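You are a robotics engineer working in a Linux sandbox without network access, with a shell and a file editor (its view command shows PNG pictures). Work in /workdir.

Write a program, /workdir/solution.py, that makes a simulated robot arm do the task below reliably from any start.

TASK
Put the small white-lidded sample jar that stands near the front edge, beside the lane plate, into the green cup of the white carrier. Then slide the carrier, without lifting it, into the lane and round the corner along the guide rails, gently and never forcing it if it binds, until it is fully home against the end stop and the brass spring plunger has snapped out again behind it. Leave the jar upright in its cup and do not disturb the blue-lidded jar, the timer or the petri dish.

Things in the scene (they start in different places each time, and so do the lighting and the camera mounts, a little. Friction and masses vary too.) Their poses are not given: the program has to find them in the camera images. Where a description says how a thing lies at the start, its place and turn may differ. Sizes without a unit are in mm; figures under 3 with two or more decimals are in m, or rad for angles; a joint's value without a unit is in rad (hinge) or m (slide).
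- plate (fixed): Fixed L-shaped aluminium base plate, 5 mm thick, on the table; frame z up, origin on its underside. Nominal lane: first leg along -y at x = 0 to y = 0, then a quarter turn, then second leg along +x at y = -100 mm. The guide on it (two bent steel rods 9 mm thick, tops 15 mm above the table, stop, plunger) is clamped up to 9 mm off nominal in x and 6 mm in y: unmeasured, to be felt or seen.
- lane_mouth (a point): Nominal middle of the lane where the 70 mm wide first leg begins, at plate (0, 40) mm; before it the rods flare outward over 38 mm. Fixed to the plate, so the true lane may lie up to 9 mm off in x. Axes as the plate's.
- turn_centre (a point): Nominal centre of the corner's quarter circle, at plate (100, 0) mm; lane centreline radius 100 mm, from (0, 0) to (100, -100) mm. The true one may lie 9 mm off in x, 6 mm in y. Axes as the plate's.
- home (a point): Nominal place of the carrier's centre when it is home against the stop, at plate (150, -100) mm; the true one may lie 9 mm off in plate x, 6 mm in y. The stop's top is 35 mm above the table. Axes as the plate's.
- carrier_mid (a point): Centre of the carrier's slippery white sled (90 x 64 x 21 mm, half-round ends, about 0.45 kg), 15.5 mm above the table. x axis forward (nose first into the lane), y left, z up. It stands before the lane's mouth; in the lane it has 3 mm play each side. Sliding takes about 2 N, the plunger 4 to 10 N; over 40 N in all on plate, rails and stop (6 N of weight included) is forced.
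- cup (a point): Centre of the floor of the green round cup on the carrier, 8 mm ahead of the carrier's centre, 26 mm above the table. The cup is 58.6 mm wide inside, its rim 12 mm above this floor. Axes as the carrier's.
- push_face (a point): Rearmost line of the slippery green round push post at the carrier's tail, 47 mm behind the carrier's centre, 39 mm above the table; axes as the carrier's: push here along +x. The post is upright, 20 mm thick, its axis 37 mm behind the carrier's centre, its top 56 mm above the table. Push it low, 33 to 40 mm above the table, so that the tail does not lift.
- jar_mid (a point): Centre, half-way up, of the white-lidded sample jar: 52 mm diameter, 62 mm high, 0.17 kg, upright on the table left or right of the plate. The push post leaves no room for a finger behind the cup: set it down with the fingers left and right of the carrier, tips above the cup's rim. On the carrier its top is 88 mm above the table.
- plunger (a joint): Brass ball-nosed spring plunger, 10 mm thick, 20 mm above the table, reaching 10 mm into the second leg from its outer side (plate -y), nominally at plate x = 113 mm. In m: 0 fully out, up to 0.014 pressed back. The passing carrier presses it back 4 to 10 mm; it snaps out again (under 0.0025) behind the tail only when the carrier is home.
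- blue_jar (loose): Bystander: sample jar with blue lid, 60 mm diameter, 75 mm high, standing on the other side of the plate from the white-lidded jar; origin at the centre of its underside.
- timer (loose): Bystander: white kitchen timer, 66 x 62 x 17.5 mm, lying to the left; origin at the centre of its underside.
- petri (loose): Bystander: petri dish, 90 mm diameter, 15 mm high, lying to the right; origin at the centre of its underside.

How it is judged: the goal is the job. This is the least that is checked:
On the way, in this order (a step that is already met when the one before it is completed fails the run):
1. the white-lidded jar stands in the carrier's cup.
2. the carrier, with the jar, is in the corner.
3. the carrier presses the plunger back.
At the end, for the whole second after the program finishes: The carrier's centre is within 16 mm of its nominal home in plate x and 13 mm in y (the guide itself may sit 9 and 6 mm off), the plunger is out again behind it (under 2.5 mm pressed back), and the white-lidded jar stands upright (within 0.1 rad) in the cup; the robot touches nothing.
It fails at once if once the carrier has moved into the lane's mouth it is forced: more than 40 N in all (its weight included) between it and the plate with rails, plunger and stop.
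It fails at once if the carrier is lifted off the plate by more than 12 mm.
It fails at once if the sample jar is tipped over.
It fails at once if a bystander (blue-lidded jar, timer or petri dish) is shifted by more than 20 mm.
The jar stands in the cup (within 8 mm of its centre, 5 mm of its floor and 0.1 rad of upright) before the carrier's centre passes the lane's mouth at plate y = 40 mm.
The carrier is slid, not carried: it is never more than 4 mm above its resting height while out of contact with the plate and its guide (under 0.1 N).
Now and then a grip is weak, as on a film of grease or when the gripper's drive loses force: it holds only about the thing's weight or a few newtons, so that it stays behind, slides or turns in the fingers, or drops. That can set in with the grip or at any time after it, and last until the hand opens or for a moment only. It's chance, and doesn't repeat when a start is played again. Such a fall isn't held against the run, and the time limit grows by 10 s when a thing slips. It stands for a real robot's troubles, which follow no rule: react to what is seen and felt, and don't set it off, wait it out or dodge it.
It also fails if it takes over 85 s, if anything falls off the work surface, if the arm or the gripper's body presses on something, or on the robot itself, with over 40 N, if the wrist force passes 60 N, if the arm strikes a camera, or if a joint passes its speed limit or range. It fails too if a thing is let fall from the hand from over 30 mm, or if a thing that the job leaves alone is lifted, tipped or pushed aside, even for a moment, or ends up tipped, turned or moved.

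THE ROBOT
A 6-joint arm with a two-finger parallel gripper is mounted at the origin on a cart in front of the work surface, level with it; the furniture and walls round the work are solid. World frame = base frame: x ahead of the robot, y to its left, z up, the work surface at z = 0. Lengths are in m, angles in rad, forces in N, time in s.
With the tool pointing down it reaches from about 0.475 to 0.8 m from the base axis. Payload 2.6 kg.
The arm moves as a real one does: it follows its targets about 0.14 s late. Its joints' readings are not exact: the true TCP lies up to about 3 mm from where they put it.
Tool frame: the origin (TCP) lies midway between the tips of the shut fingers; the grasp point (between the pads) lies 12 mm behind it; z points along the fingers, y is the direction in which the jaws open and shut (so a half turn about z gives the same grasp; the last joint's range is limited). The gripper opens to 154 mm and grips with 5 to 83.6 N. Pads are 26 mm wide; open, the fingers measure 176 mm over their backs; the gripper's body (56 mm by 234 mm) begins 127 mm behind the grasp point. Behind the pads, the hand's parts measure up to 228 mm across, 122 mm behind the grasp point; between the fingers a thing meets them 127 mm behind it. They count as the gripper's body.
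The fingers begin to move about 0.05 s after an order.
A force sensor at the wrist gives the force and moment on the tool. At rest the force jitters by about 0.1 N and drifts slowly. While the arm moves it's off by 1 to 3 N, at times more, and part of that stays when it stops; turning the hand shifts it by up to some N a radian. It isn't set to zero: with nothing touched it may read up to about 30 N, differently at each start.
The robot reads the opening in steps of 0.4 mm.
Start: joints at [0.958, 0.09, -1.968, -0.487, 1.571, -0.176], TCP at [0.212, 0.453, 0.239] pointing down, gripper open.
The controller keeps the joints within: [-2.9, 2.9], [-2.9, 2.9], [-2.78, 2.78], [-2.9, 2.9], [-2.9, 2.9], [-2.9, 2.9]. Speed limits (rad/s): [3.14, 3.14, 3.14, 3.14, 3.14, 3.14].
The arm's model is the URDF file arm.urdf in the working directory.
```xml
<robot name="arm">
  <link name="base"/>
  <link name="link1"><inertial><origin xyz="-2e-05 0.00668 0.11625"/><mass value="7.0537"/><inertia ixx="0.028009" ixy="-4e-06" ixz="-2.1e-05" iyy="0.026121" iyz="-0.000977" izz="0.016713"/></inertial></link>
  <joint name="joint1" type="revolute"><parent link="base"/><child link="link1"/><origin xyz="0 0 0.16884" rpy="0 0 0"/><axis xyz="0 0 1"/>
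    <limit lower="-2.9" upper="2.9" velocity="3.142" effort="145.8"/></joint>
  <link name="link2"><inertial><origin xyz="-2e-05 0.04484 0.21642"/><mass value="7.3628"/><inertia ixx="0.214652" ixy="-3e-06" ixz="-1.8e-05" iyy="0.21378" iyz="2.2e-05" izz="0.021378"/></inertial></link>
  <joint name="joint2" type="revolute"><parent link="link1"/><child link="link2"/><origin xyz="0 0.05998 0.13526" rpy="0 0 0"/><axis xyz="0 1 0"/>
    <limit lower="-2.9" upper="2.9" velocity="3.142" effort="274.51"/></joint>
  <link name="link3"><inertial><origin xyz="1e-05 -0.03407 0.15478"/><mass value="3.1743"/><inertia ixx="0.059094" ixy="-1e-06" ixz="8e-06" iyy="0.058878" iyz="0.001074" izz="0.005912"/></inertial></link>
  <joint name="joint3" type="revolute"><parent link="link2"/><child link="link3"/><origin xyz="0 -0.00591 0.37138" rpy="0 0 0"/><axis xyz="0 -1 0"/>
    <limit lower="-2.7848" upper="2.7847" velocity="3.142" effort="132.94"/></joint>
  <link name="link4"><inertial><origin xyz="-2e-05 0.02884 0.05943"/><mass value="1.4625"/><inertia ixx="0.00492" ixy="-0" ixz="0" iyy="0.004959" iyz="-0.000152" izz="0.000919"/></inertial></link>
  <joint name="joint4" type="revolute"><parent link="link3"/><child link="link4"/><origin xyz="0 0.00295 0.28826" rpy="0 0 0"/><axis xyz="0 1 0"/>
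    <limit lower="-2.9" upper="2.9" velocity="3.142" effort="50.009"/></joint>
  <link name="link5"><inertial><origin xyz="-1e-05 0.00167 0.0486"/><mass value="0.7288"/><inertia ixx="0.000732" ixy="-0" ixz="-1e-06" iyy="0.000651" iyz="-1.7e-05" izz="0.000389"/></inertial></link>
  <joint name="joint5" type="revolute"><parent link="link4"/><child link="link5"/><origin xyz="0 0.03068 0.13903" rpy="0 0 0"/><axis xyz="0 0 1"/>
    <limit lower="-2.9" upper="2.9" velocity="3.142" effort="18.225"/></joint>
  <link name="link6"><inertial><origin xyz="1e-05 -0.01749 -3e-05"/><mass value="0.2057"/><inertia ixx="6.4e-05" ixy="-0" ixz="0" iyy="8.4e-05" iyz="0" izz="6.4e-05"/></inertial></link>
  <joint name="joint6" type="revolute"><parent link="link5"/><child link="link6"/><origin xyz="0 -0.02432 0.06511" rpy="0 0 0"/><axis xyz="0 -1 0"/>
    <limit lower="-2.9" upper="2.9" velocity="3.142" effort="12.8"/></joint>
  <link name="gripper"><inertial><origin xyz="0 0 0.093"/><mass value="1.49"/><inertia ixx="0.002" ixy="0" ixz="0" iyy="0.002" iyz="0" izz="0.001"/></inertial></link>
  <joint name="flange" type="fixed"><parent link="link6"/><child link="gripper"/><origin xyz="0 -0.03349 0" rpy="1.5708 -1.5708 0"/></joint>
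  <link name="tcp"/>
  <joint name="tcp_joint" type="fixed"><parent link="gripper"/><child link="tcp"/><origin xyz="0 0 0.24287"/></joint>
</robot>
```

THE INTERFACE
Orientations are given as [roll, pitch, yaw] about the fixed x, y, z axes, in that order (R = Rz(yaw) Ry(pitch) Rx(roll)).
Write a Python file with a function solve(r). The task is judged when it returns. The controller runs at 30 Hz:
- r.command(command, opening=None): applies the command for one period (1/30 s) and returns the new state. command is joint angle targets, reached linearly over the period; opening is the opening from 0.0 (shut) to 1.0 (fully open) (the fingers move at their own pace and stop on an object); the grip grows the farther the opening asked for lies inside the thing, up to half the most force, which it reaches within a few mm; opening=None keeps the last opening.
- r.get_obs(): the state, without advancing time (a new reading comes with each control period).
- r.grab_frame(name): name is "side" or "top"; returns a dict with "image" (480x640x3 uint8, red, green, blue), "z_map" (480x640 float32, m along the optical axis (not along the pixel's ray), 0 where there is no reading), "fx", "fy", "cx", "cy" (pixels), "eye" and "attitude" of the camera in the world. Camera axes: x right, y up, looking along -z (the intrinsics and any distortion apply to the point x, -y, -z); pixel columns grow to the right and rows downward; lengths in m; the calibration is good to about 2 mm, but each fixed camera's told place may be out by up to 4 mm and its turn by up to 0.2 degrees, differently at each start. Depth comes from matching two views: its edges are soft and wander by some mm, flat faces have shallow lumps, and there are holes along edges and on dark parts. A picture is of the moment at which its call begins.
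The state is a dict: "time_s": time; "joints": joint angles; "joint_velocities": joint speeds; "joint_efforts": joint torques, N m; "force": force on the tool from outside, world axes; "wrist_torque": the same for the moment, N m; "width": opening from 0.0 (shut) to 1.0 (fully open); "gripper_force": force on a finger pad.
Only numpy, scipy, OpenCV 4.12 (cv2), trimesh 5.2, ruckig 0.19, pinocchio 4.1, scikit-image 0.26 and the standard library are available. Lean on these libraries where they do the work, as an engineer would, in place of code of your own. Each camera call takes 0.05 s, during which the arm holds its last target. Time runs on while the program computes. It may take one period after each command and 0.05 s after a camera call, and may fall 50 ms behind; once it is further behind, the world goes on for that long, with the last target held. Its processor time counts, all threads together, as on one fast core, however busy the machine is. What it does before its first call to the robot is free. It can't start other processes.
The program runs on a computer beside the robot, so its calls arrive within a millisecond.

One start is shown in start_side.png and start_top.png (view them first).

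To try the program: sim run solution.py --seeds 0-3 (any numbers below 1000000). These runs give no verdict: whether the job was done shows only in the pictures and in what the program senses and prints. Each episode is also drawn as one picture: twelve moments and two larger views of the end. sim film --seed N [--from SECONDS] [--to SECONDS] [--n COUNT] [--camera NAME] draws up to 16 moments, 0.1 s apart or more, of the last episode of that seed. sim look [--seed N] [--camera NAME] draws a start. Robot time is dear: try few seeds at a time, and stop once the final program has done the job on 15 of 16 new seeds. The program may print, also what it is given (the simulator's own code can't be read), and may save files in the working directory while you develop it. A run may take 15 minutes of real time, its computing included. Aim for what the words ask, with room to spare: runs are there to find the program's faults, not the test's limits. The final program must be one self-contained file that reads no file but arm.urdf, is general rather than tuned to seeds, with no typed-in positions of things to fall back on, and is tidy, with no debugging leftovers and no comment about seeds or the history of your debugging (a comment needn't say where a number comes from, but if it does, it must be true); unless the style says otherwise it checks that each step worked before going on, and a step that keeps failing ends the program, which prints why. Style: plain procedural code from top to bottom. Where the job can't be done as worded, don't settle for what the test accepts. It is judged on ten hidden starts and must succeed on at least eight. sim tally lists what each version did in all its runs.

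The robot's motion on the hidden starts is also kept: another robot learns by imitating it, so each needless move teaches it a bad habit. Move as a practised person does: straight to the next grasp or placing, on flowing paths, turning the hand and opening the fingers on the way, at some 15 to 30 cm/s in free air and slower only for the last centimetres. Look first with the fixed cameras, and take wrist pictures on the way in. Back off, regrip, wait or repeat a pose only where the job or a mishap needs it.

View /workdir/start_side.png

View /workdir/start_top.png

```bash
cd /workdir; ls -la; cat arm.urdf | head -50; sim --help; sim run --help; sim look --help; nproc
```

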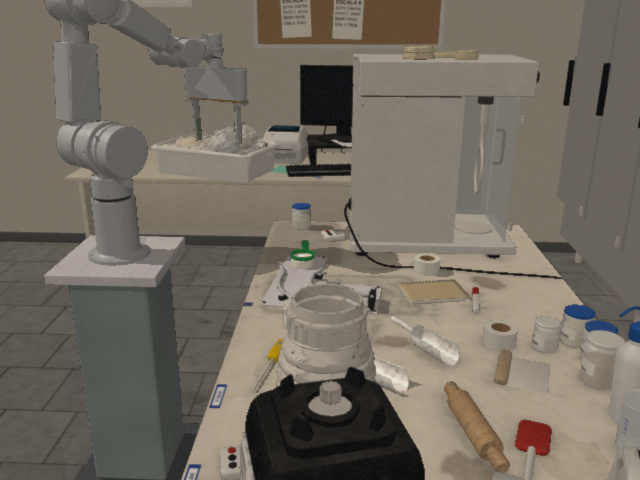

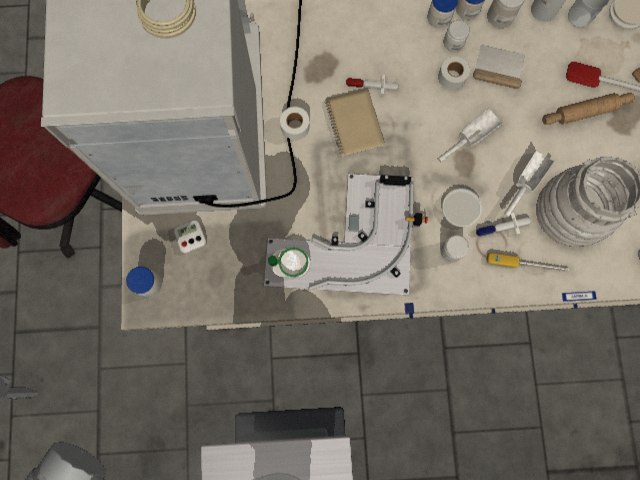

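```text
total 880
drwxr-xr-x  3 agent agent   4096 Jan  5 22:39 .
drwxr-xr-x 23 root  root    4096 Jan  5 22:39 ..
-rw-r--r--  1 agent agent   3056 Jan  1  1970 arm.urdf
drwxr-xr-x  2 agent agent   4096 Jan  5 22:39 pics
-rw-r--r--  1 agent agent 404415 Jan  1  1970 start_side.png
-rw-r--r--  1 agent agent 476048 Jan  1  1970 start_top.png
<robot name="arm">
  <link name="base"/>
  <link name="link1"><inertial><origin xyz="-2e-05 0.00668 0.11625"/><mass value="7.0537"/><inertia ixx="0.028009" ixy="-4e-06" ixz="-2.1e-05" iyy="0.026121" iyz="-0.000977" izz="0.016713"/></inertial></link>
  <joint name="joint1" type="revolute"><parent link="base"/><child link="link1"/><origin xyz="0 0 0.16884" rpy="0 0 0"/><axis xyz="0 0 1"/>
    <limit lower="-2.9" upper="2.9" velocity="3.142" effort="145.8"/></joint>
  <link name="link2"><inertial><origin xyz="-2e-05 0.04484 0.21642"/><mass value="7.3628"/><inertia ixx="0.214652" ixy="-3e-06" ixz="-1.8e-05" iyy="0.21378" iyz="2.2e-05" izz="0.021378"/></inertial></link>
  <joint name="joint2" type="revolute"><parent link="link1"/><child link="link2"/><origin xyz="0 0.05998 0.13526" rpy="0 0 0"/><axis xyz="0 1 0"/>
    <limit lower="-2.9" upper="2.9" velocity="3.142" effort="274.51"/></joint>
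  <link name="link3"><inertial><origin xyz="1e-05 -0.03407 0.15478"/><mass value="3.1743"/><inertia ixx="0.059094" ixy="-1e-06" ixz="8e-06" iyy="0.058878" iyz="0.001074" izz="0.005912"/></inertial></link>
  <joint name="joint3" type="revolute"><parent link="link2"/><child link="link3"/><origin xyz="0 -0.00591 0.37138" rpy="0 0 0"/><axis xyz="0 -1 0"/>
    <limit lower="-2.7848" upper="2.7847" velocity="3.142" effort="132.94"/></joint>
  <link name="link4"><inertial><origin xyz="-2e-05 0.02884 0.05943"/><mass value="1.4625"/><inertia ixx="0.00492" ixy="-0" ixz="0" iyy="0.004959" iyz="-0.000152" izz="0.000919"/></inertial></link>
  <joint name="joint4" type="revolute"><parent link="link3"/><child link="link4"/><origin xyz="0 0.00295 0.28826" rpy="0 0 0"/><axis xyz="0 1 0"/>
    <limit lower="-2.9" upper="2.9" velocity="3.142" effort="50.009"/></joint>
  <link name="link5"><inertial><origin xyz="-1e-05 0.00167 0.0486"/><mass value="0.7288"/><inertia ixx="0.000732" ixy="-0" ixz="-1e-06" iyy="0.000651" iyz="-1.7e-05" izz="0.000389"/></inertial></link>
  <joint name="joint5" type="revolute"><parent link="link4"/><child link="link5"/><origin xyz="0 0.03068 0.13903" rpy="0 0 0"/><axis xyz="0 0 1"/>
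    <limit lower="-2.9" upper="2.9" velocity="3.142" effort="18.225"/></joint>
  <link name="link6"><inertial><origin xyz="1e-05 -0.01749 -3e-05"/><mass value="0.2057"/><inertia ixx="6.4e-05" ixy="-0" ixz="0" iyy="8.4e-05" iyz="0" izz="6.4e-05"/></inertial></link>
  <joint name="joint6" type="revolute"><parent link="link5"/><child link="link6"/><origin xyz="0 -0.02432 0.06511" rpy="0 0 0"/><axis xyz="0 -1 0"/>
    <limit lower="-2.9" upper="2.9" velocity="3.142" effort="12.8"/></joint>
  <link name="gripper"><inertial><origin xyz="0 0 0.093"/><mass value="1.49"/><inertia ixx="0.002" ixy="0" ixz="0" iyy="0.002" iyz="0" izz="0.001"/></inertial></link>
  <joint name="flange" type="fixed"><parent link="link6"/><child link="gripper"/><origin xyz="0 -0.03349 0" rpy="1.5708 -1.5708 0"/></joint>
  <link name="tcp"/>
  <joint name="tcp_joint" type="fixed"><parent link="gripper"/><child link="tcp"/><origin xyz="0 0 0.24287"/></joint>
</robot>usage: sim [-h] {run,look,film,tally} ...

positional arguments:
  {run,look,film,tally}

options:
  -h, --help            show this help message and exit
usage: sim run [-h] [--seeds SEEDS] [--film] program

positional arguments:
  program

options:
  -h, --help     show this help message and exit
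  --seeds SEEDS
  --film
usage: sim look [-h] [--seed SEED] [--camera CAMERA]

options:
  -h, --help       show this help message and exit
  --seed SEED
  --camera CAMERA
4
```

```bash
cd /workdir; mkdir -p data; cat > cap.py <<'E'
import numpy as np, pickle, time, os
def solve(r):
    o=r.get_obs()
    fs=[r.grab_frame('top') for _ in range(4)]
    s=r.grab_frame('side')
    n=int(abs(fs[0]['eye'][0])*1e7)%100000
    pickle.dump((o,fs,s),open(f'data/c{n}.pkl','wb'))
    print(n,o)
    for f in (fs[0],s): print({k:v for k,v in f.items() if k not in('image','z_map')})
E
sim run cap.py --seeds 0-7; ls data pics
```

```text
seed 0: ran (1.55 s)
  peaks (forces smoothed over 0.04 s; joint_speed as a share of its limit): {'wrist_N': 0.04, 'joint_speed': 0.0}
  printed:
    32860 {'time_s': 0.0, 'joints': array([ 0.95767458,  0.08987549, -1.96779878, -0.48037923,  1.57080121,
           -0.17636362]), 'joint_velocities': array([-2.33922975e-04, -1.02961512e-03, -4.59517752e-04, -1.13896862e-04,
           -1.99139959e-03,  6.80690332e-05]), 'joint_efforts': array([ 3.20444006e-03, -3.99331511e+01,  2.81867837e+01, -5.40364945e+00,
           -1.98048994e-03,  1.63928455e-03]), 'force': array([ 2.87371604,  5.55718167, -9.31044146]), 'wrist_torque': array([ 0.13248402, -0.16796277, -0.05811434]), 'gripper_force': 0.0, 'width': 1.0001036806635561}
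    {'fx': 600.7536568003239, 'fy': 600.7536568003239, 'cx': 311.5731433953448, 'cy': 245.11940884293836, 'eye': array([ 0.30328604, -0.08239296,  1.34228229]), 'attitude': array([ 2.05759185e-01, -1.16451062e-03, -1.57391007e+00])}
    {'fx': 627.2706306813365, 'fy': 627.2706306813365, 'cx': 309.5210750934409, 'cy': 248.53164640003607, 'eye': array([ 0.61658506, -1.64067839,  0.64414135]), 'attitude': array([1.2067585 , 0.01981549, 0.0333151 ])}
seed 1: ran (1.55 s)
  peaks (forces smoothed over 0.04 s; joint_speed as a share of its limit): {'wrist_N': 0.04, 'joint_speed': 0.0}
  printed:
    55358 {'time_s': 0.0, 'joints': array([ 0.95770425,  0.08990268, -1.96784015, -0.48040876,  1.57080959,
           -0.17628514]), 'joint_velocities': array([-0.00128755, -0.00028688, -0.0002348 ,  0.00045681,  0.0009405 ,
            0.0013975 ]), 'joint_efforts': array([ 4.04528935e-03, -3.99382357e+01,  2.81887028e+01, -5.40307361e+00,
            2.30429090e-03,  3.69913534e-03]), 'force': array([ 0.83692194, -5.27365361, -2.40017111]), 'wrist_torque': array([-0.04559481,  0.03003281, -0.06425795]), 'gripper_force': 0.0, 'width': 1.0001036806635561}
    {'fx': 600.7536568003239, 'fy': 600.7536568003239, 'cx': 311.5731433953448, 'cy': 245.11940884293836, 'eye': array([ 0.30553582, -0.09383853,  1.33938653]), 'attitude': array([ 0.18120091, -0.00461019, -1.58988219])}
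    {'fx': 627.2706306813365, 'fy': 627.2706306813365, 'cx': 309.5210750934409, 'cy': 248.53164640003607, 'eye': array([ 0.63411157, -1.63547889,  0.66710356]), 'attitude': array([1.18039046, 0.00986979, 0.04796182])}
seed 2: ran (1.55 s)
  peaks (forces smoothed over 0.04 s; joint_speed as a share of its limit): {'wrist_N': 0.04, 'joint_speed': 0.0}
  printed:
    544 {'time_s': 0.0, 'joints': array([ 0.95774418,  0.08990369, -1.96782107, -0.480382  ,  1.57077731,
           -0.17626134]), 'joint_velocities': array([-0.00147755, -0.00123816,  0.00203518,  0.00106995,  0.00020224,
           -0.00105226]), 'joint_efforts': array([ 3.21836961e-03, -3.99416536e+01,  2.81866321e+01, -5.40372675e+00,
           -1.62865195e-03, -2.70480977e-03]), 'force': array([-0.21455725, -2.02946216, -7.98353697]), 'wrist_torque': array([ 0.07822311,  0.10540146, -0.02717098]), 'gripper_force': 0.0, 'width': 1.0001036806635561}
    {'fx': 600.7536568003239, 'fy': 600.7536568003239, 'cx': 311.5731433953448, 'cy': 245.11940884293836, 'eye': array([ 0.29005446, -0.10040663,  1.366021  ]), 'attitude': array([ 0.19954729,  0.00808613, -1.59939242])}
    {'fx': 627.2706306813365, 'fy': 627.2706306813365, 'cx': 309.5210750934409, 'cy': 248.53164640003607, 'eye': array([ 0.63863734, -1.64176364,  0.6618369 ]), 'attitude': array([1.20810937, 0.01616121, 0.03848412])}
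seed 3: ran (1.55 s)
  peaks (forces smoothed over 0.04 s; joint_speed as a share of its limit): {'wrist_N': 0.04, 'joint_speed': 0.0}
  printed:
    55374 {'time_s': 0.0, 'joints': array([ 0.95771541,  0.08989835, -1.9678507 , -0.48038537,  1.57084952,
           -0.17630078]), 'joint_velocities': array([-0.00172846,  0.0002058 ,  0.00123302,  0.00137324, -0.00102197,
           -0.00069446]), 'joint_efforts': array([-2.69664787e-05, -3.99473961e+01,  2.81857586e+01, -5.39937657e+00,
            2.01097414e-04, -4.67772436e-04]), 'force': array([ 2.61567227, -0.02130709,  0.22319601]), 'wrist_torque': array([-0.00811355, -0.03320719, -0.01008509]), 'gripper_force': 0.0, 'width': 1.0001036806635561}
    {'fx': 600.7536568003239, 'fy': 600.7536568003239, 'cx': 311.5731433953448, 'cy': 245.11940884293836, 'eye': array([ 0.30553749, -0.10095726,  1.36135982]), 'attitude': array([ 0.18808086,  0.00628168, -1.58316217])}
    {'fx': 627.2706306813365, 'fy': 627.2706306813365, 'cx': 309.5210750934409, 'cy': 248.53164640003607, 'eye': array([ 0.61624371, -1.64511341,  0.65818412]), 'attitude': array([ 1.19241793, -0.02592657,  0.04102737])}
seed 4: ran (1.55 s)
  peaks (forces smoothed over 0.04 s; joint_speed as a share of its limit): {'wrist_N': 0.04, 'joint_speed': 0.0}
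  printed:
    73157 {'time_s': 0.0, 'joints': array([ 0.95771124,  0.08990392, -1.96782945, -0.48036158,  1.57081578,
           -0.1763028 ]), 'joint_velocities': array([-0.00116235, -0.00019468,  0.00063291, -0.00015988, -0.0014242 ,
            0.0004305 ]), 'joint_efforts': array([ 2.54214822e-03, -3.99446622e+01,  2.81857412e+01, -5.40218908e+00,
           -5.09634636e-03, -2.03357073e-03]), 'force': array([-6.49758277, -0.53362945, -1.97106314]), 'wrist_torque': array([ 0.00811604,  0.1983629 , -0.06142279]), 'gripper_force': 0.0, 'width': 1.0001036806635561}
    {'fx': 600.7536568003239, 'fy': 600.7536568003239, 'cx': 311.5731433953448, 'cy': 245.11940884293836, 'eye': array([ 0.30731576, -0.09534143,  1.3368584 ]), 'attitude': array([ 0.20751632,  0.00570412, -1.64284717])}
    {'fx': 627.2706306813365, 'fy': 627.2706306813365, 'cx': 309.5210750934409, 'cy': 248.53164640003607, 'eye': array([ 0.62322111, -1.63351989,  0.66760983]), 'attitude': array([ 1.19618955, -0.02206957,  0.04465757])}
seed 5: ran (1.55 s)
  peaks (forces smoothed over 0.04 s; joint_speed as a share of its limit): {'wrist_N': 0.04, 'joint_speed': 0.0}
  printed:
    11065 {'time_s': 0.0, 'joints': array([ 0.95771765,  0.08987247, -1.96783716, -0.48043061,  1.57082141,
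           -0.17634008]), 'joint_velocities': array([-5.81810618e-04,  1.05252963e-03,  3.23471263e-04, -8.39665496e-04,
           -2.51392464e-04,  4.41131394e-05]), 'joint_efforts': array([ 2.92568857e-03, -3.99517688e+01,  2.81818575e+01, -5.40040191e+00,
           -6.13704671e-03,  1.89349960e-03]), 'force': array([ 1.28576628, -6.54148761, -1.27396221]), 'wrist_torque': array([-0.40507663, -0.13487158,  0.27145142]), 'gripper_force': 0.0, 'width': 1.0001036806635561}
    {'fx': 600.7536568003239, 'fy': 600.7536568003239, 'cx': 311.5731433953448, 'cy': 245.11940884293836, 'eye': array([ 0.28110655, -0.09479453,  1.36627897]), 'attitude': array([ 0.21234902,  0.00352613, -1.60642385])}
    {'fx': 627.2706306813365, 'fy': 627.2706306813365, 'cx': 309.5210750934409, 'cy': 248.53164640003607, 'eye': array([ 0.64616772, -1.64547683,  0.65187402]), 'attitude': array([1.20594471, 0.0188666 , 0.05272154])}
seed 6: ran (1.55 s)
  peaks (forces smoothed over 0.04 s; joint_speed as a share of its limit): {'wrist_N': 0.04, 'joint_speed': 0.0}
  printed:
    97709 {'time_s': 0.0, 'joints': array([ 0.95767192,  0.08986759, -1.96783823, -0.4803981 ,  1.57076745,
           -0.17626646]), 'joint_velocities': array([-0.00181949,  0.00075815,  0.00117853, -0.00028018, -0.00120909,
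            0.00054417]), 'joint_efforts': array([ 1.33641521e-03, -3.99450714e+01,  2.81863756e+01, -5.39855537e+00,
            2.08225588e-03,  1.82214466e-03]), 'force': array([-2.91483799,  7.38446164,  0.82482742]), 'wrist_torque': array([0.19217223, 0.06306378, 0.03163438]), 'gripper_force': 0.0, 'width': 1.0001036806635561}
    {'fx': 600.7536568003239, 'fy': 600.7536568003239, 'cx': 311.5731433953448, 'cy': 245.11940884293836, 'eye': array([ 0.28977098, -0.11401743,  1.36574648]), 'attitude': array([ 1.95961244e-01,  1.44986000e-03, -1.54806021e+00])}
    {'fx': 627.2706306813365, 'fy': 627.2706306813365, 'cx': 309.5210750934409, 'cy': 248.53164640003607, 'eye': array([ 0.62025363, -1.64761581,  0.6667857 ]), 'attitude': array([ 1.19483762, -0.00498785,  0.0392672 ])}
seed 7: ran (1.55 s)
  peaks (forces smoothed over 0.04 s; joint_speed as a share of its limit): {'wrist_N': 0.04, 'joint_speed': 0.0}
  printed:
    73586 {'time_s': 0.0, 'joints': array([ 0.95768279,  0.08990494, -1.96784455, -0.48044201,  1.57081602,
           -0.17633047]), 'joint_velocities': array([-0.00160339, -0.00049791,  0.00114678,  0.00065744,  0.0005424 ,
           -0.00081264]), 'joint_efforts': array([ 2.44146474e-03, -3.99406997e+01,  2.81832328e+01, -5.39485750e+00,
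           -4.59974481e-03, -5.30410863e-03]), 'force': array([ 1.5498304 , -5.18823356,  0.57853266]), 'wrist_torque': array([-0.10111844, -0.03736813, -0.01075479]), 'gripper_force': 0.0, 'width': 1.0001036806635561}
    {'fx': 600.7536568003239, 'fy': 600.7536568003239, 'cx': 311.5731433953448, 'cy': 245.11940884293836, 'eye': array([ 0.30735861, -0.08385591,  1.33558987]), 'attitude': array([ 0.1878731 , -0.02457298, -1.58717558])}
    {'fx': 627.2706306813365, 'fy': 627.2706306813365, 'cx': 309.5210750934409, 'cy': 248.53164640003607, 'eye': array([ 0.61887432, -1.66080827,  0.63717841]), 'attitude': array([ 1.21563666, -0.02034173,  0.04928004])}
8 run
data:
c11065.pkl
c32860.pkl
c544.pkl
c55358.pkl
c55374.pkl
c73157.pkl
c73586.pkl
c97709.pkl

pics:
```

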